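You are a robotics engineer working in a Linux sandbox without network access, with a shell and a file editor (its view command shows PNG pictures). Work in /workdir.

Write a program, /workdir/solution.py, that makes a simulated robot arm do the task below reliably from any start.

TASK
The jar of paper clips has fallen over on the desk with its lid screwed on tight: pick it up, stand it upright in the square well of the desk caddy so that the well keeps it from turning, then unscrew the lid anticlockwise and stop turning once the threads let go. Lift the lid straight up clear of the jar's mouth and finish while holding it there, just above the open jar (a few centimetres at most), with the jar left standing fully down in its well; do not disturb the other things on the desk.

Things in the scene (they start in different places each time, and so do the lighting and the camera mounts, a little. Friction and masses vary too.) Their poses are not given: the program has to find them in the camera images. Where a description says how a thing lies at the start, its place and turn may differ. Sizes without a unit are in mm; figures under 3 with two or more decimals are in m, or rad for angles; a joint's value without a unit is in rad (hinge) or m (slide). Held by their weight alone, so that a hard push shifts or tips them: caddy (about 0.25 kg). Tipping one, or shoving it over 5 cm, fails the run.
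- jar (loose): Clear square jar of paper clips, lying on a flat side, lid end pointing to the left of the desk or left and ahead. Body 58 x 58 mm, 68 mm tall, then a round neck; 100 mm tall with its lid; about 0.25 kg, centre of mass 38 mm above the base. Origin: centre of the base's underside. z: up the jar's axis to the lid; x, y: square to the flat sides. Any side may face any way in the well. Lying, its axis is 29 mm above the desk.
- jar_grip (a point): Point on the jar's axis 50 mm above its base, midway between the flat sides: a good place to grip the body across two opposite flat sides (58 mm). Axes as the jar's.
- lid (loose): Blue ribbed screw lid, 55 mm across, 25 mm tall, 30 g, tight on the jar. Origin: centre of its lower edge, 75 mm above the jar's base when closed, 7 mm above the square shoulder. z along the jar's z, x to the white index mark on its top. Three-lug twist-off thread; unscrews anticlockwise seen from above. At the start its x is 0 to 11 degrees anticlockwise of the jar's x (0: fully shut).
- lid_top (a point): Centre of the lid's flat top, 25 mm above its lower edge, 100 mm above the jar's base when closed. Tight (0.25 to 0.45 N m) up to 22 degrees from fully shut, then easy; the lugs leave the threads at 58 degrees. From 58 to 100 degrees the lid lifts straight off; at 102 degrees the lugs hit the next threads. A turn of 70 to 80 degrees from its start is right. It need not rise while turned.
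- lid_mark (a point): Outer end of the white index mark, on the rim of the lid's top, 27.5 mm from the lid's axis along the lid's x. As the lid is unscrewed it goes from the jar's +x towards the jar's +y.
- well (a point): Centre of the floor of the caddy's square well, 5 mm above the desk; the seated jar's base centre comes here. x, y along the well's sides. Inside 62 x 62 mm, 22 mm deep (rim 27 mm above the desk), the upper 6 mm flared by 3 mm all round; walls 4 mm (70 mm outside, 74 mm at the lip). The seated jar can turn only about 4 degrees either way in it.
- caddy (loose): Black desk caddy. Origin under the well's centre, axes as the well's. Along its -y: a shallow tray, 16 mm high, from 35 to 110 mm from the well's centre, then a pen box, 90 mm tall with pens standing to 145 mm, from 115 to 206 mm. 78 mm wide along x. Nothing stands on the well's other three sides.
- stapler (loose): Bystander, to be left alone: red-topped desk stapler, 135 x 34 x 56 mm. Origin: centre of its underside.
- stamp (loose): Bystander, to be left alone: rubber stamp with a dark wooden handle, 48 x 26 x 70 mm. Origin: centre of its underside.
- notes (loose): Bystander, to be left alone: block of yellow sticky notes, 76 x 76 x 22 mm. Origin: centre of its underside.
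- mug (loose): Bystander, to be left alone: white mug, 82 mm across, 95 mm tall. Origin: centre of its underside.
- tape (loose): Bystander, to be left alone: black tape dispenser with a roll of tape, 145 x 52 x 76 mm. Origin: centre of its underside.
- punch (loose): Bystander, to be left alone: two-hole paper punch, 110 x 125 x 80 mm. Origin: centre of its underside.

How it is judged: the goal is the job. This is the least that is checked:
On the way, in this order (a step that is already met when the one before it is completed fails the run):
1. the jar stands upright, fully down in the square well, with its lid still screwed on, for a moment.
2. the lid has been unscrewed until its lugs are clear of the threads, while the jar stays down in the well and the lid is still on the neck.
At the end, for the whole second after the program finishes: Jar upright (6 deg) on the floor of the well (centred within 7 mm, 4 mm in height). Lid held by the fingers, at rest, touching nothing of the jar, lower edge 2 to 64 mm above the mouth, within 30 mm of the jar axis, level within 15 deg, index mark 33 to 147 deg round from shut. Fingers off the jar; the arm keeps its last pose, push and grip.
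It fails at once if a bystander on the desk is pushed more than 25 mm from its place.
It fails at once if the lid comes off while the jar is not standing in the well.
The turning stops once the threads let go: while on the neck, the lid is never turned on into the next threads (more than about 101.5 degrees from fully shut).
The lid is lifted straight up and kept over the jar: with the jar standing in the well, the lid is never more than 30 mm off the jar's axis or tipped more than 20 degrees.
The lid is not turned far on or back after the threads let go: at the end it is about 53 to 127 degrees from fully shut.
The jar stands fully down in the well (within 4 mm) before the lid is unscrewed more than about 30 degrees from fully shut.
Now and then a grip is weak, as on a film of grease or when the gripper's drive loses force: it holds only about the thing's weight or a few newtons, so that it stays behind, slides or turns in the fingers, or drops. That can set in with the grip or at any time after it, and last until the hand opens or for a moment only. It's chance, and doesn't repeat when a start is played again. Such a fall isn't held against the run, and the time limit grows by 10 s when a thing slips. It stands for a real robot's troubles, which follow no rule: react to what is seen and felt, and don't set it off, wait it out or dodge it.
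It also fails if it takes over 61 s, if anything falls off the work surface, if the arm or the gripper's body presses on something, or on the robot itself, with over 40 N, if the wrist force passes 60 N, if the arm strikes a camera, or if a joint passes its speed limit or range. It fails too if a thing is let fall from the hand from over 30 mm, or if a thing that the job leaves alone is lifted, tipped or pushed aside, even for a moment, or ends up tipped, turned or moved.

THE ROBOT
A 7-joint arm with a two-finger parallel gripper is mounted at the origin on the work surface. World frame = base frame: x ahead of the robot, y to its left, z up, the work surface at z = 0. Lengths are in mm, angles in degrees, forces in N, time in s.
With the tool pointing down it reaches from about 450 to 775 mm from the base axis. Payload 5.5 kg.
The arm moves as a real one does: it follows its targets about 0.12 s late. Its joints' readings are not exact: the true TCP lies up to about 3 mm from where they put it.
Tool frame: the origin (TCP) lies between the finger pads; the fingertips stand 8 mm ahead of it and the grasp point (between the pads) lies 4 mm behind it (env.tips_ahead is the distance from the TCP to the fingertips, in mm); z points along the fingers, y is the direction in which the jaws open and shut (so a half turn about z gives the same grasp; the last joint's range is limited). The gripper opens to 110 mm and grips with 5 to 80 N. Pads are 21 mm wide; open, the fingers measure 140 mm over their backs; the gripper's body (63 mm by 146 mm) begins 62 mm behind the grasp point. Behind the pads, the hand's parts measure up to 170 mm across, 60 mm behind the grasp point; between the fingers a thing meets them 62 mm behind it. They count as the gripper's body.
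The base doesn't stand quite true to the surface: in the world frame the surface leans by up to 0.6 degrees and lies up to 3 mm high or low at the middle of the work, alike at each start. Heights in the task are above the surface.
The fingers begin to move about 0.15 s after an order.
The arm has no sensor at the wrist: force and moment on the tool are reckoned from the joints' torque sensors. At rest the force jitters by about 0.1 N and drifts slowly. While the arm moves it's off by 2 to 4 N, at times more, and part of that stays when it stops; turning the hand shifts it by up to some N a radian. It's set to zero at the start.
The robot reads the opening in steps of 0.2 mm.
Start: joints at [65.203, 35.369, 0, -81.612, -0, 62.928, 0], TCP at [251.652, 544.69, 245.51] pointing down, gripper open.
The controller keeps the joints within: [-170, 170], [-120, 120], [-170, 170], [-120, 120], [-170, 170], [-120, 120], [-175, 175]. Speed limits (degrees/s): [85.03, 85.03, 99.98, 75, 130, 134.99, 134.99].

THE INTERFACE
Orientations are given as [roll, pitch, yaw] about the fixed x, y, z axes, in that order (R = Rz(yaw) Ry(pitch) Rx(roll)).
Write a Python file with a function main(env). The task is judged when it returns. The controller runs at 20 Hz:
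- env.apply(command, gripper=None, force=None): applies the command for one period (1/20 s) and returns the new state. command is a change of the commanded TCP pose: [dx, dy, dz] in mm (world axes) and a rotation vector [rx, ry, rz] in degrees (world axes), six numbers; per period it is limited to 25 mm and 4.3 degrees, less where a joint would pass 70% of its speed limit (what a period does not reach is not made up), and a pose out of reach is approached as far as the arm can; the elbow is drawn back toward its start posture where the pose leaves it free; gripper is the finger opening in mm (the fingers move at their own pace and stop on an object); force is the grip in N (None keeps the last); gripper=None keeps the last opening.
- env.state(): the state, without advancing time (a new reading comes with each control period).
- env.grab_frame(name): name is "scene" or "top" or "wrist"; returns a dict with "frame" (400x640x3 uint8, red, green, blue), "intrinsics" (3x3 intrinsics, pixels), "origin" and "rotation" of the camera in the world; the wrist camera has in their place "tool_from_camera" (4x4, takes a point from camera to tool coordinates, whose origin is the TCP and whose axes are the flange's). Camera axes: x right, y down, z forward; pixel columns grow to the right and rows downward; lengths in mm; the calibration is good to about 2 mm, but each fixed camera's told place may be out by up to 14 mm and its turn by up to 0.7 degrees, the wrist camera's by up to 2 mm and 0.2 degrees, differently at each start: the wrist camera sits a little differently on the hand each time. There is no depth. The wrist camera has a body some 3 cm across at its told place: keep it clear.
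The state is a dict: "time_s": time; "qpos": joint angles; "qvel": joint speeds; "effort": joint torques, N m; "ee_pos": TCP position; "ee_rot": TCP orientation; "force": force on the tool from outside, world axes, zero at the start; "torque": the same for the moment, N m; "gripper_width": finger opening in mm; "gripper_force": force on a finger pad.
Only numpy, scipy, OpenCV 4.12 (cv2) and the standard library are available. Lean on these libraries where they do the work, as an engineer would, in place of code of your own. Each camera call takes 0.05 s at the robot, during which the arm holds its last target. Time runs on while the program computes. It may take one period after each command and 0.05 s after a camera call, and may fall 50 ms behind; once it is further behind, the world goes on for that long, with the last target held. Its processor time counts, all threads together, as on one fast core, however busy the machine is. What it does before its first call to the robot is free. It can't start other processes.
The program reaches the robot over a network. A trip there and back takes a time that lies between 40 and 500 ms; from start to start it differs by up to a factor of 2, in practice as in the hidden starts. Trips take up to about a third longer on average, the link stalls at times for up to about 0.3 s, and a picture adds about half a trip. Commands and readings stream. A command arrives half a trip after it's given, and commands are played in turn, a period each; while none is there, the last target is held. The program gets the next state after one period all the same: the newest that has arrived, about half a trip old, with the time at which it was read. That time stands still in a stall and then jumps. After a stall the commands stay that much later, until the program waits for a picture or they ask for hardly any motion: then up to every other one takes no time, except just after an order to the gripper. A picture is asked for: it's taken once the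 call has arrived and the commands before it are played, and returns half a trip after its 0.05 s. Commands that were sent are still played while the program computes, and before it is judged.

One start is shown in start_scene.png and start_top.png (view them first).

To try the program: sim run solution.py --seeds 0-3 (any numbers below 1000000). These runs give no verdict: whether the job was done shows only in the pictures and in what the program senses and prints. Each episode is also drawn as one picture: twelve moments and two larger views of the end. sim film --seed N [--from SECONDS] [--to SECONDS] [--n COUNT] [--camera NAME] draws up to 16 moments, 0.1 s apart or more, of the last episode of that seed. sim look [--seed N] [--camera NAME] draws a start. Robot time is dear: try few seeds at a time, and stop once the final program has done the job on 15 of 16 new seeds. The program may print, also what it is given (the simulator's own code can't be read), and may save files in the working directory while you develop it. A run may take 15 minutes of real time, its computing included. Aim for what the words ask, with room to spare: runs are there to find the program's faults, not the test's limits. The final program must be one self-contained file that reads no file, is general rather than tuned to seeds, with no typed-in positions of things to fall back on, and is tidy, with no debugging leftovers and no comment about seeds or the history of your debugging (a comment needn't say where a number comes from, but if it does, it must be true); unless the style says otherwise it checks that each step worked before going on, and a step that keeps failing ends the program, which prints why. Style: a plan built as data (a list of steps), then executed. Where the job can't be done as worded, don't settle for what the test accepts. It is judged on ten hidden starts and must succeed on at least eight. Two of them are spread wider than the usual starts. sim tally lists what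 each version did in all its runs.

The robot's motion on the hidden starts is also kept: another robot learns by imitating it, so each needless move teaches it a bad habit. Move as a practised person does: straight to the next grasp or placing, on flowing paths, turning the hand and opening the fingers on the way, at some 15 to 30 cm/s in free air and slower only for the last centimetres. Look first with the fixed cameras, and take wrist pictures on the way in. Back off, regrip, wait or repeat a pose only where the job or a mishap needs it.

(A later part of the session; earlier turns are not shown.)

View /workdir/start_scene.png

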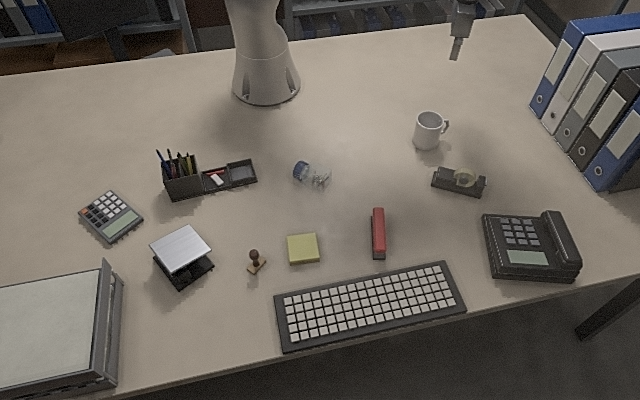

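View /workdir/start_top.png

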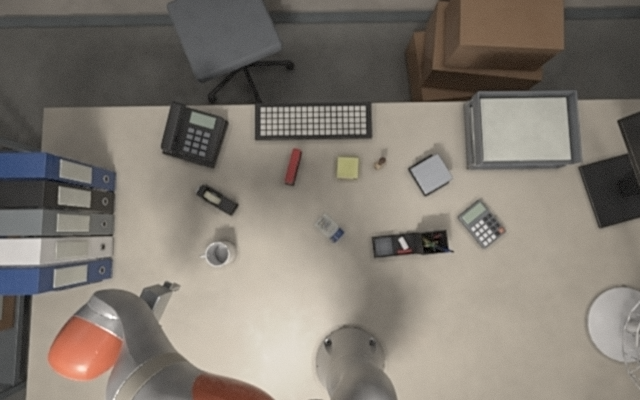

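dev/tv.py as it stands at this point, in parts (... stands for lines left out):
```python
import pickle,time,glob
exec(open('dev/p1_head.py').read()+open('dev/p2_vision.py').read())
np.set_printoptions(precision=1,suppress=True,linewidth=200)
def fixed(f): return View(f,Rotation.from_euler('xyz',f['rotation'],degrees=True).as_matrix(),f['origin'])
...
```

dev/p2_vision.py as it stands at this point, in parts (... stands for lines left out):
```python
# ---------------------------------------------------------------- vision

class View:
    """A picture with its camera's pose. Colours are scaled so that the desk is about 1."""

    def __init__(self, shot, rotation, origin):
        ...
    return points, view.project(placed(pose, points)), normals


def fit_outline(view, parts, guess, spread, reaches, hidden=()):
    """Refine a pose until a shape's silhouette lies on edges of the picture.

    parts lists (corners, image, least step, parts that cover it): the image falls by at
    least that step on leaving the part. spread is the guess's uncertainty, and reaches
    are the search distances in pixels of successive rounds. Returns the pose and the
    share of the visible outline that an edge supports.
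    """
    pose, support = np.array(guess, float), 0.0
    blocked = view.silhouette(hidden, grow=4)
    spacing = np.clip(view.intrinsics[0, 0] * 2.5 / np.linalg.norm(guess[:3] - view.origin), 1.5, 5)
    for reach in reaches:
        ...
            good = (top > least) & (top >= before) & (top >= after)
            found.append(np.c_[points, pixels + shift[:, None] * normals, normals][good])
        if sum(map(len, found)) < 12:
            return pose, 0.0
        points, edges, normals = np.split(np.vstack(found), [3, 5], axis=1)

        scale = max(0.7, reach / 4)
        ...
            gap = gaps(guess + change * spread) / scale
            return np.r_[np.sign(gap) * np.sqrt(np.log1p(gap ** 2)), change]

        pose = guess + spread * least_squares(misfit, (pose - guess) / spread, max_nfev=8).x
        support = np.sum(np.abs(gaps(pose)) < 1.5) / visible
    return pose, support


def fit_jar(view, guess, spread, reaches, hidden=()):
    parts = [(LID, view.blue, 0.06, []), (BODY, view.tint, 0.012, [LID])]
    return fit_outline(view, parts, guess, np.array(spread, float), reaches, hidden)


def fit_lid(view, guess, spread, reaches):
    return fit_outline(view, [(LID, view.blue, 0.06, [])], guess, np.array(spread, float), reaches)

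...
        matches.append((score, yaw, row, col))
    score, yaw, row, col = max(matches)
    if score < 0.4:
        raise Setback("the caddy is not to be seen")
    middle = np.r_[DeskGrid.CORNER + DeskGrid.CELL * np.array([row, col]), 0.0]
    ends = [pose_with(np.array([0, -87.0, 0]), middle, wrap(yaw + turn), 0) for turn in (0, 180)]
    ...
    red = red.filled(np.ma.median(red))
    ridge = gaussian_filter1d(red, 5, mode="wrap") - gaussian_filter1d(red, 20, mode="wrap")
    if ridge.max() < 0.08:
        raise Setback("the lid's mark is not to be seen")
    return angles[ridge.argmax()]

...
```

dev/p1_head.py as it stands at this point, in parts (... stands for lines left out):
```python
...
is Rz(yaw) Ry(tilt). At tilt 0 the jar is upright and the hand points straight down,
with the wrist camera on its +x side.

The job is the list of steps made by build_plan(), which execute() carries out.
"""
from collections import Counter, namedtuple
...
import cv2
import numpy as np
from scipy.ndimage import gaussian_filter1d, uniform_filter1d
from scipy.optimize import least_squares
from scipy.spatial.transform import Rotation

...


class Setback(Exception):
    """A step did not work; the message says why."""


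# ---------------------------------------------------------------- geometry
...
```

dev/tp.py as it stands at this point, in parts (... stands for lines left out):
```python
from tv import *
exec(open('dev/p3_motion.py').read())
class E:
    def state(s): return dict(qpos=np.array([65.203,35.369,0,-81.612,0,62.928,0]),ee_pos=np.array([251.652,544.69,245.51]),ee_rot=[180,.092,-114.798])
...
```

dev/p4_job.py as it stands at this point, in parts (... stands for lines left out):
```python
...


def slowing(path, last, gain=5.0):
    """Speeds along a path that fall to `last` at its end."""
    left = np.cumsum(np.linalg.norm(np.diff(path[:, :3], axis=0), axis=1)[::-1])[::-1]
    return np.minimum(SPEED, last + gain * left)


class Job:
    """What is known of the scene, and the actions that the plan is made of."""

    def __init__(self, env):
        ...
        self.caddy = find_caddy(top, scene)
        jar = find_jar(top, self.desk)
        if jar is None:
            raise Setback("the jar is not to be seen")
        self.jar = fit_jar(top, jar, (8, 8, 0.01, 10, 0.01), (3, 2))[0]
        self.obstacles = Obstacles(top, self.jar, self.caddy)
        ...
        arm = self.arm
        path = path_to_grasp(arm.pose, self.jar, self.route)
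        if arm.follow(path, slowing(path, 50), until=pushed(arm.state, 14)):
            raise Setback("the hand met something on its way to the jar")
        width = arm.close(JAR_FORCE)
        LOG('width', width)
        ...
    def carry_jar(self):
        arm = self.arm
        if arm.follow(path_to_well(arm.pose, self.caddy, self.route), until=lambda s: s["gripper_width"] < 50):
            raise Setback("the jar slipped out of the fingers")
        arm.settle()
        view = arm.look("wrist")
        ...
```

```bash
cd /workdir; python3 - <<'E'
s=open('dev/p2_vision.py').read()
s=s.replace('''def fit_outline(''','''# support: the share of the visible outline that lies on an edge; doubt: in x or y, in mm.
Fit = namedtuple("Fit", "pose support doubt")


def fit_outline(''')
s=s.replace('''    are the search distances in pixels of successive rounds. Returns the pose and the
    share of the visible outline that an edge supports.
    """
    pose, support = np.array(guess, float), 0.0
''','''    are the search distances in pixels of successive rounds.
    """
    pose, spread = np.array(guess, float), np.array(spread, float) + 0.01
''').replace("            return pose, 0.0\n","            return Fit(pose, 0.0, np.inf)\n")
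s=s.replace('''        pose = guess + spread * least_squares(misfit, (pose - guess) / spread, max_nfev=8).x
        support = np.sum(np.abs(gaps(pose)) < 1.5) / visible
    return pose, support
''','''        result = least_squares(misfit, (pose - guess) / spread, max_nfev=8)
        pose = guess + spread * result.x
    doubt = spread * np.sqrt(np.diag(np.linalg.pinv(result.jac.T @ result.jac)))
    return Fit(pose, np.sum(np.abs(gaps(pose)) < 0.5 * spacing) / visible, doubt[:2].max())
''')
s=s.replace("np.array(spread, float), r","spread, r")
s=s.replace('''        pose, support = fit_outline(view, parts, pose, spread, rounds, hidden)
    return pose, support
''','''        fit = fit_outline(view, parts, pose, spread, rounds, hidden)
        pose = fit.pose
    return fit


def search_lid(view, guess, reach):
    """Fit a lid that may be anywhere within `reach` of a guess, by its overlap with what is blue."""
    blue = view.tint > 0.22
    blue &= view.silhouette([placed(guess, LID_MIDDLE) + box(*[(-r - 35, r + 35) for r in reach[:3]])]) > 0
    blue = np.uint8(blue[2::4, 2::4])
    blue_area, middle = cv2.countNonZero(blue), placed(guess, LID_MIDDLE)

    def trial(change):
        return pose_with(LID_MIDDLE, middle + change[:3], *(guess[3:] + change[3:]))

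    def mismatch(change):
        hull = cv2.convexHull(np.int32(2 * view.project(placed(trial(change), LID[::2])) - 4))
        lid = cv2.fillConvexPoly(np.zeros_like(blue), hull, 1, shift=3)
        return 1 - cv2.countNonZero(lid & blue) / (cv2.countNonZero(lid | blue) + 1)

    if blue_area < 50:
        return Fit(guess, 0.0, np.inf)
    best = differential_evolution(mismatch, [(-r, r) for r in reach], popsize=8, maxiter=40, polish=False, seed=0)
    return fit_lid(view, trial(best.x), (30, 30, 30, min(reach[3], 15), min(reach[4], 15)), (8, 5, 3))
''')
s=s.replace("(5, 5, 0.01, 4, 0.01), (4, 3))[0]","(5, 5, 0, 4, 0), (4, 3)).pose")
s=s.replace('''        raise Setback("the caddy is not to be seen")''','''        raise DeskUnclear("the caddy is not to be seen")''')
s=s.replace('''        raise Setback("the lid's mark is not to be seen")''','''        raise LidUnsure("the lid's mark is not to be seen")''')
s=s.replace('''    """A picture with its camera's pose. Colours are scaled so that the desk is about 1."""''','''    """A picture with its camera's pose, and the measures of colour that the searches use.

    Colours are scaled so that the bare desk is neutral and its brightness about 1.
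    """''')
open('dev/p2_vision.py','w').write(s)
s=open('dev/p1_head.py').read()
s=s.replace("import least_squares","import differential_evolution, least_squares")
s=s.replace('''    """A step did not work; the message says why."""
''','''    """A step did not go as planned. The message says why, and the type picks the remedy."""


class DeskUnclear(Setback):
    """The fixed cameras don't show what is needed."""


class JarUnseen(Setback):
    """The wrist camera doesn't show the jar."""


class JarElsewhere(Setback):
    """The jar can't be grasped from where the hand is."""


class JarLost(Setback):
    """The jar is neither held nor in the well."""


class JarAskew(Setback):
    """The jar is held, but not so that it can be stood in the well."""


class JarInWell(Setback):
    """The jar has dropped into the well by itself."""


class WellMissed(Setback):
    """The jar is held well, but the well wasn't seen or wasn't entered."""


class LidUnsure(Setback):
    """The lid is on the jar, but not firmly held or not yet free."""


class LidSlipped(Setback):
    """The freed lid did not come up with the hand."""
''')
s=s.replace("The job is the list of steps made by build_plan(), which execute() carries out.","The job is the list of steps PLAN. Each step checks its result; after a setback, REMEDIES\ngives the steps that take the place of the rest of the plan.")
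open('dev/p1_head.py','w').write(s)
s=open('dev/p3_motion.py').read()
a=s.index("    def settle(self):");b=s.index("    def close(")
s=s[:a]+'''    def settle(self):
        """Wait for the arm to catch up with its commands."""
        for _ in range(14):
            self.send(self.pose)
            if np.all(np.abs(self.reading() - self.pose) < (2, 2, 2, 1.5, 0.6)):
                return

    def yield_to_contact(self):
        """Take back the commands that have run ahead of an arm that has met something."""
        self.send(self.reading())

'''+s[b:]
s=s.replace("JOINT_SPEED = 0.62","JOINT_SPEED = 0.6").replace("np.array([60.0, 0.0, -160.0])","np.array([75.0, 0.0, -160.0])")
s=s.replace('''        self.pose, self.rotation = self.reading(), self.tool_rotation()''','''        if np.abs(self.reading() - self.pose).max() > .6 and self.state['time_s'] > 0: LOG('DROPPED', self.reading() - self.pose)
        self.pose, self.rotation = self.reading(), self.tool_rotation()''')
s=s.replace('''            if len(widths) > 3 and widths[-1] < widths[0] - 2 and np.ptp(widths[-3:]) < 0.3:
                break
        return widths[-1]
''','''            if widths[-1] < widths[0] - 2 and self.state["time_s"] > read_at and widths[-2] - widths[-1] < 0.5:
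                break
        return widths[-1]
''').replace('''        for _ in range(50):
            self.send(self.pose)
''','''        for _ in range(40):
            read_at = self.state["time_s"]
            self.send(self.pose)
''')
s=s.replace('''        raise Setback("no way of standing the jar in the well is within the arm's reach")''','''        raise JarElsewhere("no way of standing the jar in the well is within the arm's reach")''')
s=s.replace("    if jar[4] > 45:\n","    if jar[4] > 0:\n").replace("if abs(off) > 105]","if abs(off) > 105 and jar[4] == 90]")
s=s.replace('''    paths, jars = [], []
''','''    if not routes:
        raise JarElsewhere("the jar points another way than expected")
    paths, jars = [], []
''')
open('dev/p3_motion.py','w').write(s)
E
cat > dev/p4_job.py <<'E'
# ---------------------------------------------------------------- the job

JAR_FORCE = 14.0      # light, so that a jar that meets the rim slides before the wrist is strained
LID_FORCE = 50.0
PRESS = 0.75          # mm of push into the lid, so that the desk's friction holds the caddy
LID_FREE = 80.0       # from fully shut, midway between leaving the threads and meeting the next
LID_LEEWAY = 11.0
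JAR_PLAY = 4.0        # how far the jar turns with the lid until the well stops it
LID_LIFT = 42.0


def slowing(path, last, gain=5.0):
    """Speeds along a path that fall to `last` at its end."""
    left = np.cumsum(np.linalg.norm(np.diff(path[:, :3], axis=0), axis=1)[::-1])[::-1]
    return np.minimum(SPEED, last + gain * left)


def empty_handed(state):
    return state["gripper_width"] < 30


class Job:
    """What is known of the scene, and the actions that the plan is made of."""

    def __init__(self, env):
        self.arm = Arm(env)
        self.jar = self.caddy = self.obstacles = self.route = self.grip = None
        self.desk = 0.0
        self.first_spot = None  # where the jar lay at the start, once the wrist camera has seen it
        self.shut = None        # the mark's direction from the caddy's x with the lid fully shut
        self.turned = None      # how far the lid is from fully shut
        self.lid = None         # the lid as last seen, as the pose of a jar that it would close
        self.lid_in_hand = None

    # -- sensing

    def bumped(self, limit):
        """A test for a push from below of more than `limit`, or twice that from any side."""
        before = np.array(self.arm.state["force"])
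        return lambda now: (now["force"][2] - before[2] > limit
                            or np.linalg.norm(now["force"] - before) > 2 * limit)

    def weak_grip(self, force):
        return self.arm.state["gripper_force"] < 0.5 * force

    def fingers(self):
        return [placed(self.arm.reading(), finger) for finger in fingers(self.arm.state["gripper_width"])]

    def in_well(self, jar):
        offset = placed(jar, LID_MIDDLE) - placed(self.caddy, LID_MIDDLE) - (0, 0, WELL_FLOOR)
        return np.hypot(*offset[:2]) < 10 and abs(offset[2]) < 5 and abs(jar[4]) < 8

    def loose_jar(self, view):
        """The jar's pose in a wrist picture, whether it lies, stands or leans on something."""
        fallen = self.first_spot is not None
        guess = find_jar(view, self.desk, standing=fallen)
        if guess is not None:
            fit = fit_jar(view, guess, (6, 6, 3, 8, 0), (10, 5, 3), self.fingers())
            LOG('jar', *fit)
            if fit.support > 0.7:
                return fit.pose
        for spot in blue_spots(view, self.desk + 60)[:1]:
            fit = search_lid(view, pose_with(LID_MIDDLE, spot, 0, 50), (40, 40, 60, 180, 50))
            LOG('jar', *fit)
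            if fit.support > 0.7:
                middle, yaw, tilt = placed(fit.pose, LID_MIDDLE), *fit.pose[3:]
                if abs(tilt) < 7:
                    yaw, tilt = mark_angle(view, fit.pose) - 5, 0
                return pose_with(LID_MIDDLE, middle, yaw + 180 * (tilt < 0), abs(tilt))
        raise JarUnseen("the wrist camera does not show the jar")

    def held_jar(self, view):
        """Measure how the jar sits in the hand, and return its pose."""
        hand = self.arm.reading()
        if empty_handed(self.arm.state):
            raise JarLost("the jar slipped out of the fingers")
        expected = self.grip.jar(hand)
        fit = fit_lid(view, expected, (4, 4, 4, 0, 0), (20, 8, 3))
        free = fit_lid(view, fit.pose, (30, 30, 30, 0, 15), (8, 4, 3))
        LOG('held', *fit, fit.pose - expected, free.pose - fit.pose, free.support)
        if fit.support < 0.7 or abs(free.pose[4] - expected[4]) > 4:
            fit = max(free, search_lid(view, moved(expected, tilt=-15), (35, 35, 35, 0, 45)), key=lambda f: f.support)
            LOG('held', *fit, fit.pose - expected)
        self.grip = Grip.between(hand, fit.pose)
        grip_height = -(self.grip.base @ frame((0, 0, 0, 0, self.grip.lean)))[2]
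        if (fit.support < 0.7 or not 20 < self.grip.lean < self.route.lean + 8 or grip_height < 38
                or abs(self.arm.state["gripper_width"] - JAR_WIDTH) > 4):
            raise JarAskew("the jar has slipped too far in the fingers")
        return fit.pose

    def read_lid(self):
        """Take a picture of the lid between the fingers: where it is, and how far from shut."""
        view, hand = self.arm.look("wrist"), self.arm.reading()
        fit = fit_lid(view, moved(hand, z=-LID_GRIP), (4, 4, 4, 0, 0), (20, 8, 3))
        if fit.support < 0.7:
            fit = search_lid(view, moved(hand, z=-LID_GRIP - 15), (20, 20, 40, 90, 25))
        hidden = [placed(fit.pose, LID), placed(self.jar, BODY)] + self.fingers()
        caddy = fit_caddy(view, self.caddy, (3, 3, 1, 5, 0), (12, 6, 3), hidden)
        LOG('lid', hand, fit.pose, fit.support, *caddy)
        if caddy.support > 0.5:
            self.caddy = np.r_[caddy.pose[:2], self.caddy[2], caddy.pose[3:]]
        if fit.support < 0.6:
            raise (JarLost if self.shut is None else Setback)("the lid is not under the hand")
        self.lid = fit.pose
        if self.shut is None and not self.in_well(self.lid):
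            raise JarLost("the jar is not standing in the well")
        mark = mark_angle(view, self.lid) - self.caddy[3]
        if self.shut is None:
            self.shut = 90 * round((mark - 5) / 90) + JAR_PLAY
        self.turned = wrap(mark - self.shut)
        LOG('turned', self.turned)
        return (placed(self.lid, LID_MIDDLE) - hand[:3]) @ frame(hand)

    # -- the steps of the plan

    def survey(self):
        top, scene = self.arm.look("top"), self.arm.look("scene")
        self.caddy = find_caddy(top, scene)
        for view in (top, scene):
            guess = find_jar(view, self.desk)
            if guess is not None:
                self.jar = fit_jar(view, guess, (8, 8, 0, 10, 0), (3, 2)).pose
                self.obstacles = Obstacles(top, self.jar, self.caddy)
                LOG('survey', self.jar, self.caddy)
                return
        raise DeskUnclear("the jar is not to be seen")

    def approach_jar(self):
        arm = self.arm
        routes = candidate_routes(self.jar, self.caddy)
        route = best_route(arm, routes, self.jar, self.caddy, self.obstacles, approach=True)
        LOG('route', np.array(route), DEBUG)
        arm.follow(path_to_jar(arm.pose, self.jar, route), opening=OPENING)

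    def sight_jar(self):
        arm = self.arm
        jar = self.loose_jar(arm.look_at_rest())
        if self.first_spot is None:
            # The top camera's error is much the same for everything that it saw.
            shift = (placed(jar, LID_MIDDLE) - placed(self.jar, LID_MIDDLE))[:2].clip(-35, 35)
            self.desk, self.first_spot = np.clip(jar[2] - JAR_WIDTH / 2, -6, 6), placed(jar, JAR_GRIP)
            self.caddy, self.obstacles.shift = moved(self.caddy, *shift, self.desk), shift
        self.jar = jar
        if self.in_well(jar):
            raise JarInWell("the jar is standing in the well")
        offset = (placed(jar, JAR_MIDDLE) - arm.pose[:3]) @ frame(arm.pose) - JAR_IN_VIEW
        if np.hypot(*offset[:2]) > 45:
            raise JarElsewhere("the jar is not under the hand")
        routes = [route for route in candidate_routes(jar, self.caddy) if abs(route.pick_yaw - arm.pose[3]) < 30]
        self.route = best_route(arm, routes, jar, self.caddy, self.obstacles, approach=False)
        LOG('route', np.array(self.route), DEBUG)

    def close_on_jar(self):
        arm = self.arm
        arm.close(JAR_FORCE)
        if self.weak_grip(JAR_FORCE) and not empty_handed(arm.state):
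            arm.release(JAR_WIDTH + 10)
            arm.close(JAR_FORCE)
        if abs(arm.state["gripper_width"] - JAR_WIDTH) > 4:
            raise JarLost(f"the fingers closed to {arm.state['gripper_width']:.0f} mm, not on the jar's flat sides")
        self.grip = Grip.between(arm.pose, self.jar)

    def grasp_jar(self):
        arm = self.arm
        path = path_to_grasp(arm.pose, self.jar, self.route)
        if arm.follow(path, slowing(path, 50), until=self.bumped(10)):
            arm.yield_to_contact()
            raise JarLost("the hand met something on its way to the jar")
        self.close_on_jar()
        if self.route.swivel:
            grasp = carrying_grasp(self.jar, self.route)
            arm.follow(path_of_swivel(arm.pose, self.route))
            self.jar = self.grip.jar(arm.pose)
            arm.release(OPENING)
            arm.follow(sweep(arm.pose, grasp))
            self.close_on_jar()

    def carry_jar(self):
        if self.arm.follow(path_to_well(self.arm.pose, self.caddy, self.route), until=empty_handed):
            raise JarLost("the jar slipped out of the fingers")

    def sight_well(self):
        view = self.arm.look_at_rest()
        jar = self.held_jar(view)
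        hidden = [placed(jar, LID), placed(jar, BODY)] + self.fingers()
        fits = (fit_caddy(view, self.caddy, (10, 10, 3, 4, 0), reaches, hidden)
                for reaches in ((24, 10, 4), (60, 30, 12, 4)))
        for fit in fits:
            LOG('caddy', self.caddy, *fit)
            if fit.support > 0.6 and fit.doubt < 1.0:
                self.caddy = fit.pose
                return
        if fit.support > 0.4:
            self.caddy = np.r_[fit.pose[:2], self.caddy[2:]]
        self.caddy[:2] -= 15 * frame(self.arm.pose)[:2, 0]
        raise WellMissed("the wrist camera does not show the well clearly")

    def seat_jar(self):
        arm = self.arm
        yaw = self.route.place_yaw + wrap(self.caddy[3] - self.route.place_yaw, 90)
        seat = self.grip.seated(self.caddy, yaw)
        down = sweep(moved(seat, z=HOVER), moved(seat, z=-4), count=35)
        path = np.vstack([path_over_well(arm.pose, seat), down[1:]])
        above = path[1:, 2] - seat[2]
        speed = np.interp(above, (2, 7, HOVER - 6, HOVER + 25), (12, 45, 55, 220))
        bumped = self.bumped(7)
        touched = arm.follow(path, speed, until=lambda state: bumped(state) or empty_handed(state))
        if touched:
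            arm.yield_to_contact()
        self.jar = self.grip.jar(arm.pose)
        LOG('seat', touched, arm.pose - seat, arm.state['force'])
        if not touched or empty_handed(arm.state) or abs(arm.pose[2] - seat[2]) > 3.5:
            self.jar = self.held_jar(arm.look_at_rest())
            if not self.in_well(self.jar):
                raise WellMissed("the jar did not go down into the well")

    def grasp_lid(self):
        arm = self.arm
        arm.release(OPENING - 6)
        lid = lid_pose(self.jar, arm.pose[3])
        arm.follow(sweep(arm.pose, lid, [at_height(lid, max(arm.pose[2], (arm.pose[2] + lid[2]) / 2))]))
        width = arm.close(LID_FORCE)
        self.lid_in_hand = self.read_lid()
        if abs(width - LID_WIDTH) > 2.5 or self.weak_grip(LID_FORCE):
            raise LidUnsure("the fingers have no firm hold of the lid")

    def unscrew_lid(self):
        arm = self.arm
        if abs(self.turned - LID_FREE) < LID_LEEWAY:
            return
        start, pressing = arm.pose, self.bumped(5)
        for k in range(14):
            arm.send(moved(start, z=-PRESS * min(1, (k + 1) / 2)))
            if pressing(arm.state):
                break
        else:
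            raise LidUnsure("the fingers slide down the lid")
        turn = LID_FREE - self.turned
        arm.follow(np.array([arm.pose, moved(start, z=-PRESS, yaw=0.7 * turn), moved(start, yaw=turn)]))
        arm.settle()
        self.lid_in_hand = self.read_lid()
        if abs(self.turned - LID_FREE) >= LID_LEEWAY or self.weak_grip(LID_FORCE):
            raise LidUnsure(f"the lid slipped in the fingers and is {self.turned:.0f} degrees from shut")

    def lift_lid(self):
        arm = self.arm
        path = sweep(arm.pose, moved(arm.pose, z=LID_LIFT))
        arm.follow(path, np.linspace(40, 120, len(path) - 1))
        arm.settle()
        slide = np.linalg.norm(self.read_lid() - self.lid_in_hand)
        LOG('slide', slide, arm.state['gripper_width'], arm.state['gripper_force'])
        if slide > 2.5 or abs(arm.state["gripper_width"] - LID_WIDTH) > 2.5 or self.weak_grip(LID_FORCE):
            raise LidSlipped("the lid slipped as it was lifted")

    # -- the steps of the remedies

    def back_off(self):
        """Open the hand and raise it to look down on where the jar should have come to rest."""
        arm = self.arm
        arm.release(OPENING)
        spot = arm.reading()[:3]
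        look = pose_with(JAR_IN_VIEW * (1, 1, 1.6), at_height(spot, self.desk + 35), arm.pose[3], 0)
        look[:2] *= max(1, 440 / np.hypot(*look[:2]))
        arm.follow(sweep(arm.pose, look, [at_height(arm.pose, look[2])], turning=(0.2, 1)))

    def search_desk(self):
        for camera in ("scene", "top"):
            jar = find_jar(self.arm.look(camera), self.desk, standing=True)
            if jar is not None:
                self.jar = jar
                return
        raise DeskUnclear("no camera shows the jar")

    def put_jar_down(self):
        """Lower a badly held jar onto the spot that it came from."""
        arm = self.arm
        above = np.r_[at_height(self.first_spot, self.desk + 130), arm.pose[3], 0]
        above[:2] *= max(1, 440 / np.hypot(*above[:2]))
        arm.follow(sweep(arm.pose, above, [at_height(arm.pose, 190), at_height(above, 190)]), until=empty_handed)
        if not empty_handed(arm.state) and arm.follow(sweep(above, moved(above, z=-98)), 60, until=self.bumped(5)):
            arm.yield_to_contact()

    def move_over_lid(self):
        arm = self.arm
        over = moved(lid_pose(self.jar, arm.pose[3]), z=45)
        arm.follow(sweep(arm.pose, over, [at_height(over, arm.pose[2])]))

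    def put_lid_back(self):
        """Lower a lid that is still held onto the neck; then aim for it where it lies."""
        arm = self.arm
        if not empty_handed(arm.state):
            drop = max(0.0, self.lid[2] - self.jar[2] - 2)
            if arm.follow(sweep(arm.pose, moved(arm.pose, z=-drop)), 25, until=self.bumped(5)):
                arm.yield_to_contact()
        arm.release(OPENING - 6)
        arm.settle()
        self.read_lid()
        middle = placed(self.lid, LID_MIDDLE)
        if np.hypot(*(middle - self.jar[:3])[:2]) > 20 or middle[2] < self.jar[2] + LID_BOTTOM:
            raise Setback("the lid has fallen off the jar")
        self.jar = pose_with(LID_MIDDLE, middle, self.jar[3], 0)


# ---------------------------------------------------------------- the plan

Step = namedtuple("Step", "name action")

APPROACH = [Step("approach the jar", Job.approach_jar)]
PICK = [Step("sight the jar", Job.sight_jar),
        Step("grasp the jar", Job.grasp_jar)]
PLACE = [Step("carry the jar", Job.carry_jar),
         Step("sight the well", Job.sight_well),
         Step("seat the jar", Job.seat_jar)]
OPEN = [Step("grasp the lid", Job.grasp_lid),
        Step("unscrew the lid", Job.unscrew_lid),
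        Step("lift the lid", Job.lift_lid)]
PLAN = [Step("survey the desk", Job.survey), *APPROACH, *PICK, *PLACE, *OPEN]

BACK_OFF = Step("back off", Job.back_off)
SEARCH = Step("search the desk", Job.search_desk)
REMEDIES = {
    JarUnseen: [SEARCH, *APPROACH, *PICK, *PLACE, *OPEN],
    JarElsewhere: [*APPROACH, *PICK, *PLACE, *OPEN],
    JarLost: [BACK_OFF, *PICK, *PLACE, *OPEN],
    JarAskew: [Step("put the jar down", Job.put_jar_down), BACK_OFF, *PICK, *PLACE, *OPEN],
    JarInWell: [Step("move over the lid", Job.move_over_lid), *OPEN],
    WellMissed: [*PLACE, *OPEN],
    LidUnsure: OPEN,
    LidSlipped: [Step("put the lid back", Job.put_lid_back), *OPEN],
}
TRIES = 4


def execute(job, plan):
    """Carry out a list of steps. A step that keeps failing, or has no remedy, ends the program."""
    steps, failures = list(plan), Counter()
    while steps:
        step = steps.pop(0)
        LOG(step.name)
        try:
            step.action(job)
        except Setback as setback:
            failures[step.name] += 1
            remedy = [step, *steps] if isinstance(setback, DeskUnclear) else REMEDIES.get(type(setback))
            if remedy is None or failures[step.name] >= TRIES:
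                print(f"Stopped: could not {step.name}: {setback}.")
                return
            print(f"Setback in '{step.name}': {setback}.")
            steps = list(remedy)
    print(f"Done: the lid is held above the open jar, {job.turned:.0f} degrees from shut.")


def main(env):
    execute(Job(env), PLAN)
E
cat >> dev/p3_motion.py <<'E'
E
python3 - <<'E'
s=open('/workdir/dev/p3_motion.py').read()
s=s.replace('''self.state["ee_pos"] + tool @ mount[:3, 3])
''','''self.state["ee_pos"] + tool @ mount[:3, 3])

    def look_at_rest(self):
        self.settle()
        view = self.look("wrist")
        self.adopt_reading()
        return view
''')
open('/workdir/dev/p3_motion.py','w').write(s)
E
sh dev/build.sh; sim run dev/trial.py --seeds 0-2;sim run dev/trial.py --seeds 4-6
```

```text
seed 0: ran (21.74 s, 1.16 s of it while the program computed)
  peaks (forces smoothed over 0.04 s; joint_speed as a share of its limit): {'wrist_N': 15.39, 'joint_speed': 0.61}
  printed:
     0.00 survey the desk
     0.21 survey [513.7 224.2  29.  165.6  90. ] [466.1  38.8   0.  -17.6  -0. ]
     0.21 approach the jar
     0.21 route [  70.   165.6    0.  -107.6  130. ] {'cost': 10.0, 'T': 8.5, 'room': 7.8, 'gap': 20.5, 'n': 54.0, 'm': 8.0}
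     2.36 sight the jar
     2.67 jar [506.1 217.6  30.4 164.   90. ] 0.93 0.1
     2.67 route [  75.   164.     0.  -107.6  130. ] {'cost': 8.8, 'T': 7.0, 'room': 8.3, 'gap': 22.1, 'n': 54.0, 'm': 7.0}
     2.67 grasp the jar
     3.92 carry the jar
     7.88 sight the well
     8.11 held [ 514.   213.3   54.9 -107.4   41.3] 0.71 0.06 [-1.8 -0.1 -2.  -0.   0. ] [1.3 4.  6.4 0.  3.8] 0.93
     8.11 caddy [459.1  34.5   1.4 -17.6  -0. ] [458.1  36.3   5.1 -17.6  -0. ] 0.99 0.15
     8.11 seat the jar
    10.00 seat True [-0.1 -0.1  9.8 -0.1 -0.1] [ -1.8 -11.4   4.6]
    10.38 held [ 457.9   35.2   20.4 -107.9   -0.1] 0.75 0.1 [-0.1 -1.   0.6 -0.   0. ] [ 1.2  4.5  1.3 -0.   2.1] 0.87
    Setback in 'seat the jar': the jar did not go down into the well.
    10.38 carry the jar
    11.37 sight the well
    11.67 held [ 512.5  214.5   58.5 -107.6   41.2] 0.75 0.06 [-0.3  0.7 -0.2 -0.   0. ] [ 1.6  4.2  6.7 -0.   4.2] 0.94
    11.67 held [ 514.3  219.2   66.2 -107.6   45.8] 0.95 0.3 [ 1.6  5.4  7.5 -0.   4.6]
    11.67 caddy [458.1  36.3   5.1 -17.6  -0. ] [460.4  39.7   4.4 -17.8  -0. ] 0.97 0.15
    11.67 seat the jar
    14.04 seat True [ 0.   0.1 -0.6 -0.  -0. ] [ -3.6 -12.2  22.8]
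    14.04 grasp the lid
    16.27 lid [ 460.5   39.9   94.8 -107.8    0. ] [ 461.7   45.5    7.4 -112.3    4.2] 0.65 [461.5  39.3   5.1 -18.1  -0. ] 0.99 2.86
    16.27 turned -2.9
    16.27 unscrew the lid
    Setback in 'unscrew the lid': the fingers slide down the lid.
    17.14 grasp the lid
    18.28 lid [ 460.5   39.9   94.8 -107.8    0. ] [ 460.9   45.1    6.8 -105.1    3.6] 0.71 [461.5  39.3   5.1 -18.1  -0. ] 0.98 2.86
    18.28 turned -3.91
    18.28 unscrew the lid
    20.23 lid [460.4  39.8  94.8 -24.1   0. ] [423.   13.7  16.6  41.   28.5] 0.55 [461.3  38.    4.1 -17.7  -0. ] 0.98 0.07
    Stopped: could not unscrew the lid: the lid is not under the hand.
    TAG 5354
seed 1: ran (51.29 s, 2.38 s of it while the program computed)
  peaks (forces smoothed over 0.04 s; joint_speed as a share of its limit): {'wrist_N': 7.36, 'joint_speed': 0.61}
  printed:
     0.00 survey the desk
     0.24 survey [458.7 341.1  29.  176.5  90. ] [ 579.1 -198.1    0.     2.1   -0. ]
     0.24 approach the jar
     0.24 route [ 65.  176.5   0.  -87.9 130. ] {'cost': 13.6, 'T': 8.6, 'room': 7.6, 'gap': 14.8, 'n': 54.0, 'm': 11.0}
     2.33 sight the jar
     2.58 jar [468.9 315.3  30.8 174.3  90. ] 0.8 0.12
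     2.58 route [ 65.  174.3   0.  -87.9 130. ] {'cost': 13.4, 'T': 7.1, 'room': 6.3, 'gap': 14.3, 'n': 54.0, 'm': 9.0}
     2.58 grasp the jar
     4.03 carry the jar
     7.83 sight the well
     8.07 held [583.6 -43.3  66.7 -87.7  35.8] 0.78 0.05 [0.7 1.3 0.8 0.  0. ] [-0.   3.8  3.4 -0.   4. ] 0.8
     8.07 caddy [ 589.5 -220.5    1.8    2.1   -0. ] [ 591.9 -220.8    4.8    0.8   -0. ] 0.97 0.14
     8.07 seat the jar
    10.53 seat False [ 0. -0. -4. -0.  0.] [-6.2  9.1 -6.1]
    10.72 held [ 592.  -221.8    5.8  -89.3   -0. ] 0.83 0.08 [ 0.  -0.9 -0.1  0.  -0. ] [ 0.1 -0.4 -0.1  0.  -0.3] 0.88
    10.72 grasp the lid
    12.97 lid [ 592.  -221.8   91.8  -89.3   -0. ] [ 630.1 -211.8   13.7 -184.8   25.8] 0.58 [ 593.3 -220.8    4.4    0.7    0. ] 0.98 3.01
    Setback in 'grasp the lid': the lid is not under the hand.
    12.97 back off
    14.03 sight the jar
    14.32 jar [ 593.2 -219.7    6.1   -0.4    0. ] 0.64 0.16
    14.32 jar [ 595.4 -211.8    4.1 -107.3    4.5] 0.86 1.03
    14.32 route [ 45.  -95.    0.  -89.3 210. ] {'cost': 45.8, 'T': 4.2, 'room': 32.2, 'gap': -12.0, 'n': 54.0, 'm': 27.0}
    14.32 grasp the jar
    16.25 carry the jar
    17.45 sight the well
    17.80 held [594.2 -74.2  84.5 -89.3  24.7] 0.9 0.03 [ 2.8 -2.4 -1.   0.  -0. ] [ 0.1 -3.6 -1.9  0.  -2.6] 0.97
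    17.80 caddy [ 593.3 -220.8    4.8    0.7    0. ] [ 594.  -220.4    5.8    0.8   -0. ] 0.99 0.1
    17.80 seat the jar
    20.11 seat False [-0.  0. -4. -0.  0.] [-7.1  7.9 -6. ]
    20.30 held [ 592.9 -222.9    6.2  -89.2    0. ] 0.82 0.06 [-1.2 -2.6 -0.5 -0.   0. ] [ 0.   2.4  0.6 -0.   1.3] 0.81
    20.30 grasp the lid
    22.19 lid [ 592.9 -223.    92.3  -89.2   -0. ] [ 629.6 -208.8   13.4   -7.   -24.9] 0.61 [ 594.2 -220.4    4.3    0.7   -0. ] 0.92 3.01
    Setback in 'grasp the lid': the jar is not standing in the well.
    22.19 back off
    23.24 sight the jar
    23.54 jar [ 593.8 -217.8    8.6    4.9   -0. ] 0.59 0.14
    23.54 jar [ 604.3 -174.3    5.7 -106.4   25. ] 0.8 1.33
    23.54 route [  45.  -106.4    0.   -89.3  210. ] {'cost': 47.1, 'T': 3.9, 'room': 32.4, 'gap': -12.0, 'n': 54.0, 'm': 27.0}
    23.54 grasp the jar
    25.12 carry the jar
    26.25 sight the well
    26.56 held [600.  -79.9  95.2 -89.3  24.8] 0.78 0.04 [ 7.8 -8.5  8.7  0.  -0. ] [ 0.2 -7.3 -2.6  0.  -5.2] 0.96
    26.56 held [ 600.6 -124.5   86.4  -89.3   -4.2] 0.98 0.96 [  8.4 -53.1  -0.1   0.  -28.9]
    Setback in 'sight the well': the jar has slipped too far in the fingers.
    26.56 put the jar down
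    30.34 back off
    31.49 sight the jar
    31.99 jar [423.5 302.1  -3.4  18.8  -0. ] 0.84 0.09
    31.99 route [ 35.  -71.2   0.  -89.3 130. ] {'cost': 5.2, 'T': 4.6, 'room': 21.2, 'gap': 24.0, 'n': 54.0, 'm': 22.0}
    31.99 grasp the jar
    33.57 carry the jar
    35.55 sight the well
    35.86 held [595.  -88.4  98.3 -89.3  19.2] 1.0 0.04 [ 2.6 -1.9  4.2  0.  -0. ] [ 0.  -2.9 -1.   0.  -1.9] 0.99
    35.86 caddy [ 594.2 -220.4    5.8    0.7   -0. ] [ 596.4 -218.7    6.2    0.1   -0. ] 0.96 0.09
    35.86 seat the jar
    38.10 seat False [-0. -0. -4. -0.  0.] [-6.2  9.  -4.7]
    38.30 held [ 596.6 -219.     7.3  -89.9    0. ] 0.88 0.06 [ 0.1 -0.3  0.  -0.  -0. ] [-0.  -3.4 -0.1  0.  -2.1] 0.96
    38.30 grasp the lid
    40.48 lid [ 596.6 -219.1   93.3  -89.9   -0. ] [ 638.1 -209.    16.  -181.2   28.4] 0.6 [ 597.  -217.9    4.3   -0.2   -0. ] 0.91 0.32
    Setback in 'grasp the lid': the lid is not under the hand.
    40.48 back off
    41.46 sight the jar
    41.98 jar [ 597.7 -217.7    5.    -0.2   -0. ] 0.57 0.16
    41.98 jar [ 594.5 -208.3    4.2  -70.     5.8] 0.84 0.96
    41.98 route [ 45.  -94.    0.  -90.2 210. ] {'cost': 45.9, 'T': 4.2, 'room': 33.7, 'gap': -12.0, 'n': 54.0, 'm': 26.0}
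    41.98 grasp the jar
    43.90 carry the jar
    45.10 sight the well
    45.40 held [600.1 -71.3  86.7 -90.2  24.7] 0.92 0.04 [ 2.6 -2.2 -0.2  0.  -0. ] [ 0.  -3.8 -1.9  0.  -2.8] 0.95
    45.40 caddy [ 597.  -217.9    6.2   -0.2   -0. ] [ 598.  -218.     5.6   -0.3   -0. ] 0.97 0.1
    45.40 seat the jar
    47.70 seat False [ 0. -0. -4.  0. -0.] [-6.1  7.4 -4.7]
    47.88 held [ 597.  -220.6    5.6  -90.3    0. ] 0.81 0.06 [-1.1 -2.8 -1.   0.  -0. ] [0.1 3.2 0.7 0.  1.9] 0.76
    47.88 grasp the lid
    49.78 lid [ 597.  -220.7   91.7  -90.3   -0. ] [ 634.1 -209.9   13.3   -9.7  -25.1] 0.62 [ 599.  -218.     4.3   -0.8   -0. ] 0.98 3.01
    Stopped: could not grasp the lid: the jar is not standing in the well.
    TAG 815d
seed 2: ran (45.18 s, 1.6 s of it while the program computed)
  peaks (forces smoothed over 0.04 s; joint_speed as a share of its limit): {'wrist_N': 8.13, 'joint_speed': 0.61}
  printed:
     0.00 survey the desk
     0.36 survey [518.4 143.   29.  290.7  90. ] [452.5 -69.7   0.   -4.1   0. ]
     0.36 approach the jar
     0.36 route [ 50.  -69.3   0.  -94.1 130. ] {'cost': 6.7, 'T': 6.5, 'room': 9.4, 'gap': 21.0, 'n': 54.0, 'm': 32.0}
     3.08 sight the jar
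     3.41 jar [503.5 141.8  28.9 295.7  90. ] 0.89 0.14
     3.41 route [ 55.  -64.3   0.  -94.1 130. ] {'cost': 4.9, 'T': 4.6, 'room': 8.7, 'gap': 21.0, 'n': 54.0, 'm': 32.0}
     3.41 grasp the jar
     4.72 carry the jar
     6.29 sight the well
     6.88 held [455.5  97.4  72.6 -94.1  30.3] 0.78 0.05 [-1.   2.7  0.1 -0.  -0. ] [-0.1 -2.5 -1.  -0.  -2.2] 0.77
     6.88 caddy [444.7 -67.8  -0.1  -4.1   0. ] [441.8 -72.4   5.6  -4.2  -0. ] 0.99 0.13
     6.88 seat the jar
     8.56 seat True [ 0.  -0.   8.5  0.  -0. ] [-3.8 -2.4  6.8]
     8.95 held [441.8 -75.3  20.4 -94.2   0. ] 0.65 0.1 [-0.1 -2.9  1.4  0.   0. ] [0.2 3.7 0.6 0.  2.4] 0.64
     8.95 held [442.  -71.6  21.  -94.2   2.4] 0.64 0.74 [0.1 0.8 1.9 0.  2.4]
    Setback in 'seat the jar': the jar has slipped too far in the fingers.
     8.95 put the jar down
    12.38 back off
    13.53 sight the jar
    13.95 jar [530.7 143.6  25.4 263.2  90. ] 0.8 0.12
    13.95 route [ 55.  -96.8   0.  -94.2 210. ] {'cost': 5.5, 'T': 5.1, 'room': 8.0, 'gap': 24.0, 'n': 54.0, 'm': 32.0}
    13.95 grasp the jar
    15.82 carry the jar
    17.46 sight the well
    18.08 held [452.4  95.7  80.6 -94.2  30.3] 0.84 0.04 [-1.1  5.5  2.5 -0.  -0. ] [-0.2 -2.2 -1.2 -0.  -1.8] 0.83
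    18.08 caddy [441.8 -72.4   5.6  -4.2  -0. ] [442.1 -67.7   5.2  -4.3  -0. ] 0.99 0.11
    18.08 seat the jar
    19.94 seat True [-0.  -0.2  7.4 -0.  -0. ] [-2.3 -0.6  6.2]
    20.46 held [442.2 -73.4  19.2 -94.3  -0. ] 0.65 0.14 [ 0.1 -5.5  1.7  0.   0. ] [0.6 9.2 1.4 0.  6.3] 0.66
    20.46 held [442.8 -64.2  20.7 -94.3   6.3] 0.66 0.7 [0.7 3.7 3.1 0.  6.3]
    Setback in 'seat the jar': the jar has slipped too far in the fingers.
    20.46 put the jar down
    23.87 back off
    24.97 sight the jar
    25.41 jar [531.3 141.5  26.1 266.2  90. ] 0.8 0.13
    25.41 route [ 55.  -93.8   0.  -94.3 210. ] {'cost': 5.4, 'T': 5.1, 'room': 8.2, 'gap': 24.0, 'n': 54.0, 'm': 32.0}
    25.41 grasp the jar
    27.38 carry the jar
    29.03 sight the well
    29.60 held [453.6  99.8  79.2 -94.3  30.3] 0.81 0.04 [-0.8  5.   1.4 -0.  -0. ] [-0.1 -3.  -1.3 -0.  -2.6] 0.83
    29.60 caddy [442.1 -67.7   5.2  -4.3  -0. ] [442.5 -60.4   5.3  -4.2  -0. ] 0.99 0.12
    29.60 seat the jar
    31.51 seat True [-0.  -0.2  7.5 -0.  -0. ] [-2.6 -1.5  6.6]
    32.20 held [442.4 -66.9  18.8 -94.2  -0. ] 0.63 0.12 [-0.1 -6.2  1.1 -0.   0. ] [ 0.7 10.   1.9 -0.   6.7] 0.66
    32.20 held [443.1 -56.9  20.7 -94.2   6.7] 0.66 0.78 [ 0.6  3.8  3.  -0.   6.7]
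    Setback in 'seat the jar': the jar has slipped too far in the fingers.
    32.20 put the jar down
    35.66 back off
    36.80 sight the jar
    37.25 jar [530.1 141.9  25.7 263.2  90. ] 0.78 0.12
    37.25 route [ 55.  -96.8   0.  -94.2 210. ] {'cost': 5.3, 'T': 5.1, 'room': 8.5, 'gap': 24.0, 'n': 54.0, 'm': 31.0}
    37.25 grasp the jar
    39.27 carry the jar
    40.93 sight the well
    41.61 held [453.3 107.5  79.7 -94.2  30.3] 0.86 0.04 [-1.   5.4  1.8 -0.  -0. ] [-0.2 -2.7 -1.3 -0.  -2.3] 0.83
    41.61 caddy [442.5 -60.4   5.3  -4.2  -0. ] [443.  -52.1   5.2  -4.2  -0. ] 1.0 0.11
    41.61 seat the jar
    43.33 seat True [-0.  -0.2  7.6 -0.  -0. ] [-3.5 -2.1  6.2]
    43.68 held [443.  -56.4  19.2 -94.2  -0. ] 0.69 0.1 [ 0.  -4.1  1.4 -0.   0. ] [0.4 6.4 1.3 0.  4.1] 0.7
    43.68 held [443.4 -50.7  20.3 -94.2   3.6] 0.71 0.72 [0.4 1.6 2.5 0.  3.6]
    Stopped: could not seat the jar: the jar did not go down into the well.
    TAG 403c
seed 0 drawn, picture: /workdir/pics/film_17_0.png
seed 1 drawn, picture: /workdir/pics/film_17_1.png
seed 2 drawn, picture: /workdir/pics/film_17_2.png
3 run
seed 4: ran (12.72 s, 0.8 s of it while the program computed)
  peaks (forces smoothed over 0.04 s; joint_speed as a share of its limit): {'wrist_N': 4.13, 'joint_speed': 0.6}
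  printed:
     0.00 survey the desk
     0.23 survey [531.8  30.1  29.  110.6  90. ] [452.8 -50.2   0.   10.    0. ]
     0.23 approach the jar
     0.23 route [  45.   110.6    0.  -170.   130. ] {'cost': 9.2, 'T': 8.6, 'room': 16.8, 'gap': 18.6, 'n': 54.0, 'm': 23.0}
     2.80 sight the jar
     3.09 jar [542.   25.3  27.6 110.3  90. ] 0.93 0.15
     3.09 route [  50.   110.3    0.  -170.   130. ] {'cost': 7.6, 'T': 6.8, 'room': 16.8, 'gap': 17.3, 'n': 54.0, 'm': 24.0}
     3.09 grasp the jar
     4.58 carry the jar
     8.63 sight the well
     9.18 held [ 618.4  -26.9   75.  -170.    27.5] 0.85 0.04 [ 1.2  1.1 -0.1 -0.  -0. ] [-1.6 -0.3 -1.   0.  -1.2] 0.94
     9.18 caddy [463.4 -54.9  -1.4  10.    0. ] [463.1 -57.1  -2.3  10.    0. ] 0.39 0.45
     9.18 caddy [463.4 -54.9  -1.4  10.    0. ] [476.9 -52.6 -14.3   4.9  -0. ] 0.38 0.21
    Setback in 'sight the well': the wrist camera does not show the well clearly.
     9.18 carry the jar
     9.71 sight the well
     9.89 held [ 631.8  -24.4   75.2 -170.    27.5] 0.84 0.04 [ 0.  0. -0. -0. -0.] [-1.5 -0.3 -1.   0.  -1.2] 0.95
     9.89 caddy [477.  -52.5  -1.4  10.    0. ] [480.4 -54.1  -1.5   4.2  -0. ] 0.41 0.73
     9.89 caddy [477.  -52.5  -1.4  10.    0. ] [480.6 -54.1  -1.5   4.   -0. ] 0.42 0.73
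    Setback in 'sight the well': the wrist camera does not show the well clearly.
     9.89 carry the jar
    10.42 sight the well
    10.64 held [ 649.2  -23.5   75.1 -170.    27.5] 0.85 0.04 [-0.  0. -0.  0. -0.] [-1.1 -0.2 -0.7  0.  -0.9] 0.89
    10.64 caddy [494.3 -51.7  -1.4  10.    0. ] [477.2 -55.1  -2.2   8.    0. ] 0.43 0.5
    10.64 caddy [494.3 -51.7  -1.4  10.    0. ] [479.4 -54.1   0.5   4.4   0. ] 0.4 0.95
    Setback in 'sight the well': the wrist camera does not show the well clearly.
    10.64 carry the jar
    11.13 sight the well
    11.31 held [ 648.2  -23.6   75.2 -170.    27.5] 0.85 0.04 [ 0. -0.  0.  0. -0.] [-1.3 -0.2 -0.8  0.  -1. ] 0.89
    11.31 caddy [493.  -51.7  -1.4  10.    0. ] [476.5 -55.1  -2.6   7.7   0. ] 0.4 0.53
    11.31 caddy [493.  -51.7  -1.4  10.    0. ] [478.8 -54.2   0.1   4.4  -0. ] 0.39 0.94
    Stopped: could not sight the well: the wrist camera does not show the well clearly.
    TAG 548a
seed 5: ran (36.93 s, 2.15 s of it while the program computed)
  peaks (forces smoothed over 0.04 s; joint_speed as a share of its limit): {'wrist_N': 8.56, 'joint_speed': 0.61}
  printed:
     0.00 survey the desk
     0.38 survey [430.1 375.4  29.  287.7  90. ] [546.5 -77.3   0.   -9.2  -0. ]
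     0.38 approach the jar
     0.38 route [ 50.  -72.3   0.  -99.2 130. ] {'cost': 6.3, 'T': 6.0, 'room': 18.1, 'gap': 19.7, 'n': 54.0, 'm': 23.0}
     2.80 sight the jar
     3.13 jar [430.9 373.2  28.9 287.3  90. ] 0.83 0.13
     3.13 route [ 50.  -72.7   0.  -99.2 130. ] {'cost': 4.6, 'T': 4.3, 'room': 17.9, 'gap': 19.7, 'n': 54.0, 'm': 23.0}
     3.13 grasp the jar
     4.51 carry the jar
     6.11 sight the well
     6.43 held [572.   76.2  76.6 -99.2  27.5] 0.9 0.04 [ 0.3  1.7  0.1 -0.  -0. ] [-0.5 -3.2 -2.   0.  -2.5] 0.87
     6.43 caddy [546.8 -79.7  -0.1  -9.2  -0. ] [549.  -83.2   5.1  -9.5  -0. ] 0.92 0.11
     6.43 seat the jar
     8.79 seat False [-0.  0. -4. -0.  0.] [ 3.7 -0.6 -2.2]
     9.08 held [548.9 -84.7   6.  -99.6  -0. ] 0.89 0.06 [-0.2 -1.2 -0.4  0.  -0. ] [-0.9 -6.2  0.6 -0.  -4.5] 0.87
     9.08 held [547.9 -90.8   6.6 -99.6  -4.6] 0.87 0.67 [-1.2 -7.4  0.3  0.  -4.5]
     9.08 grasp the lid
    11.28 lid [549.1 -84.   92.2 -99.5   0. ] [ 549.2  -80.3    4.  -164.4    0.1] 0.66 [551.8 -85.1  12.8  -9.7  -0. ] 0.53 2.96
    Setback in 'grasp the lid': the jar is not standing in the well.
    11.28 back off
    12.31 sight the jar
    12.61 jar [549.  -81.2   4.   -8.5  -0. ] 0.75 0.11
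    12.61 route [ 45.  -98.5   0.  -99.7 210. ] {'cost': 45.4, 'T': 4.1, 'room': 26.6, 'gap': -12.0, 'n': 54.0, 'm': 18.0}
    12.61 grasp the jar
    14.33 carry the jar
    15.53 sight the well
    15.89 held [575.6  58.9  86.6 -99.7  24.7] 0.86 0.04 [-1.3 -2.7  0.8 -0.  -0. ] [-0.5 -3.  -1.6 -0.  -2.2] 0.93
    15.89 caddy [551.8 -85.1   5.1  -9.7  -0. ] [549.4 -82.5   5.2  -9.5  -0. ] 0.99 0.1
    15.89 seat the jar
    18.18 seat False [ 0.  0. -4. -0.  0.] [ 3.7 -0.8  0.3]
    18.37 held [549.4 -83.8   5.9 -99.5   0. ] 0.87 0.05 [-0.1 -1.4 -0.4  0.  -0. ] [-1.  -6.1 -0.  -0.  -4.1] 0.93
    18.37 held [548.4 -89.8   5.9 -99.5  -4. ] 0.93 0.33 [-1.1 -7.5 -0.4 -0.  -4.1]
    18.37 grasp the lid
    20.26 lid [549.4 -83.9  91.6 -99.5   0. ] [549.7 -78.1   3.8 -99.2  -0.3] 0.62 [551.2 -83.   12.1  -9.5  -0. ] 0.49 2.97
    Setback in 'grasp the lid': the jar is not standing in the well.
    20.26 back off
    21.32 sight the jar
    21.59 jar [549.5 -79.6   5.2  80.4   0. ] 0.72 0.13
    Setback in 'sight the jar': the jar is standing in the well.
    21.59 move over the lid
    22.10 grasp the lid
    23.12 lid [549.5 -79.6  91.3 -99.5  -0. ] [ 549.3  -77.4    4.1 -109.1    0.4] 0.7 [551.4 -83.   13.2  -9.5  -0. ] 0.55 2.97
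    Setback in 'grasp the lid': the jar is not standing in the well.
    23.12 back off
    24.14 sight the jar
    24.38 jar [549.  -78.4   3.8  -6.2   0. ] 0.68 0.15
    24.38 jar [554.3 -30.7  14.8 -96.3  29.7] 0.96 1.45
    24.38 route [ 45.  -96.3   0.  -99.5 210. ] {'cost': 44.3, 'T': 3.7, 'room': 25.9, 'gap': -12.0, 'n': 54.0, 'm': 18.0}
    24.38 grasp the jar
    25.88 carry the jar
    27.03 sight the well
    27.26 held [574.   56.   86.5 -99.5  24.8] 0.81 0.04 [-1.8 -8.   0.5  0.  -0. ] [-1.  -7.3 -2.3  0.  -5.5] 0.97
    27.26 held [573.   48.7  84.2 -99.5  19.2] 0.97 0.3 [ -2.8 -15.3  -1.9   0.   -5.5]
    27.26 caddy [551.4 -83.    5.2  -9.5  -0. ] [548.5 -80.8   5.4  -9.2  -0. ] 1.0 0.1
    27.26 seat the jar
    28.96 seat True [ 0.1  0.1 11.7 -0.   0. ] [4.1 1.  6. ]
    29.44 held [549.4 -73.6  20.4 -99.2   0. ] 0.85 0.07 [ 0.7  7.  -1.5 -0.   0. ] [ 2.6 16.3  3.1  0.  10.4] 0.89
    29.44 held [552.  -57.4  23.4 -99.2  10.4] 0.89 0.68 [ 3.3 23.2  1.5  0.  10.4]
    Setback in 'seat the jar': the jar did not go down into the well.
    29.44 carry the jar
    30.69 sight the well
    31.02 held [573.4  72.1  92.9 -99.5  29.6] 0.91 0.06 [ 0.1  0.2 -0.7  0.  -0. ] [-0.6 -5.  -3.6  0.  -3.9] 0.87
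    31.02 caddy [548.5 -80.8   5.4  -9.2  -0. ] [547.6 -86.5   5.2  -9.2  -0. ] 1.0 0.11
    31.02 seat the jar
    33.33 seat True [ 0.  -0.  -2.7 -0.  -0. ] [ 5.2 -1.6  7.2]
    33.33 grasp the lid
    35.42 lid [547.7 -86.5  93.4 -99.2   0. ] [ 545.9 -145.7   23.5  -88.5  -31.7] 0.87 [546.  -86.4   4.5  -5.5  -0. ] 0.33 3.0
    Stopped: could not grasp the lid: the jar is not standing in the well.
    TAG 2a81
seed 6: ran (16.35 s, 1.63 s of it while the program computed)
  peaks (forces smoothed over 0.04 s; joint_speed as a share of its limit): {'wrist_N': 15.1, 'joint_speed': 0.6}
  printed:
     0.00 survey the desk
     0.27 survey [428.3 191.2  29.   46.1  90. ] [412.7 -94.    0.   12.8   0. ]
     0.27 approach the jar
     0.27 route [  50.    46.1    0.  -167.2  130. ] {'cost': 7.8, 'T': 7.3, 'room': 17.1, 'gap': 18.7, 'n': 54.0, 'm': 18.0}
     2.33 sight the jar
     3.05 jar [437.8 193.7  31.1  53.   90. ] 0.85 0.11
     3.05 route [  50.    53.     0.  -167.2  130. ] {'cost': 6.2, 'T': 6.0, 'room': 17.9, 'gap': 20.9, 'n': 54.0, 'm': 18.0}
     3.05 grasp the jar
     4.39 carry the jar
     7.70 sight the well
     7.94 held [ 567.2  -48.3   75.7 -167.1   27.5] 0.84 0.05 [ 0.8  1.8 -3.   0.  -0. ] [-1.2 -0.2  0.1 -0.  -1.1] 0.8
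     7.94 caddy [414.2 -84.6   2.1  12.8   0. ] [417.1 -90.3   3.8  11.5   0. ] 0.77 0.38
     7.94 seat the jar
    10.31 seat True [ 0.   0.  -3.  -0.1 -0. ] [-3.  -2.3 18.2]
    10.31 grasp the lid
    12.53 lid [ 417.2  -90.2   91.9 -168.6   -0. ] [ 427.8 -117.1   17.1 -254.7   19.7] 0.66 [418.5 -91.4   4.9  11.4  -0. ] 0.98 0.08
    Setback in 'grasp the lid': the jar is not standing in the well.
    12.53 back off
    13.61 sight the jar
    13.90 jar [420.  -89.    6.2  11.8  -0. ] 0.6 0.14
    13.90 jar [ 443.5  -61.2    9.6 -127.9   21.5] 0.65 0.95
    Setback in 'sight the jar': the wrist camera does not show the jar.
    13.90 search the desk
    14.23 approach the jar
    Setback in 'approach the jar': no way of standing the jar in the well is within the arm's reach.
    14.23 approach the jar
    Setback in 'approach the jar': no way of standing the jar in the well is within the arm's reach.
    14.23 approach the jar
    Setback in 'approach the jar': no way of standing the jar in the well is within the arm's reach.
    14.23 approach the jar
    Stopped: could not approach the jar: no way of standing the jar in the well is within the arm's reach.
    TAG 1d63
seed 4 drawn, picture: /workdir/pics/film_20_4.png
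seed 5 drawn, picture: /workdir/pics/film_20_5.png
seed 6 drawn, picture: /workdir/pics/film_20_6.png
3 run
```

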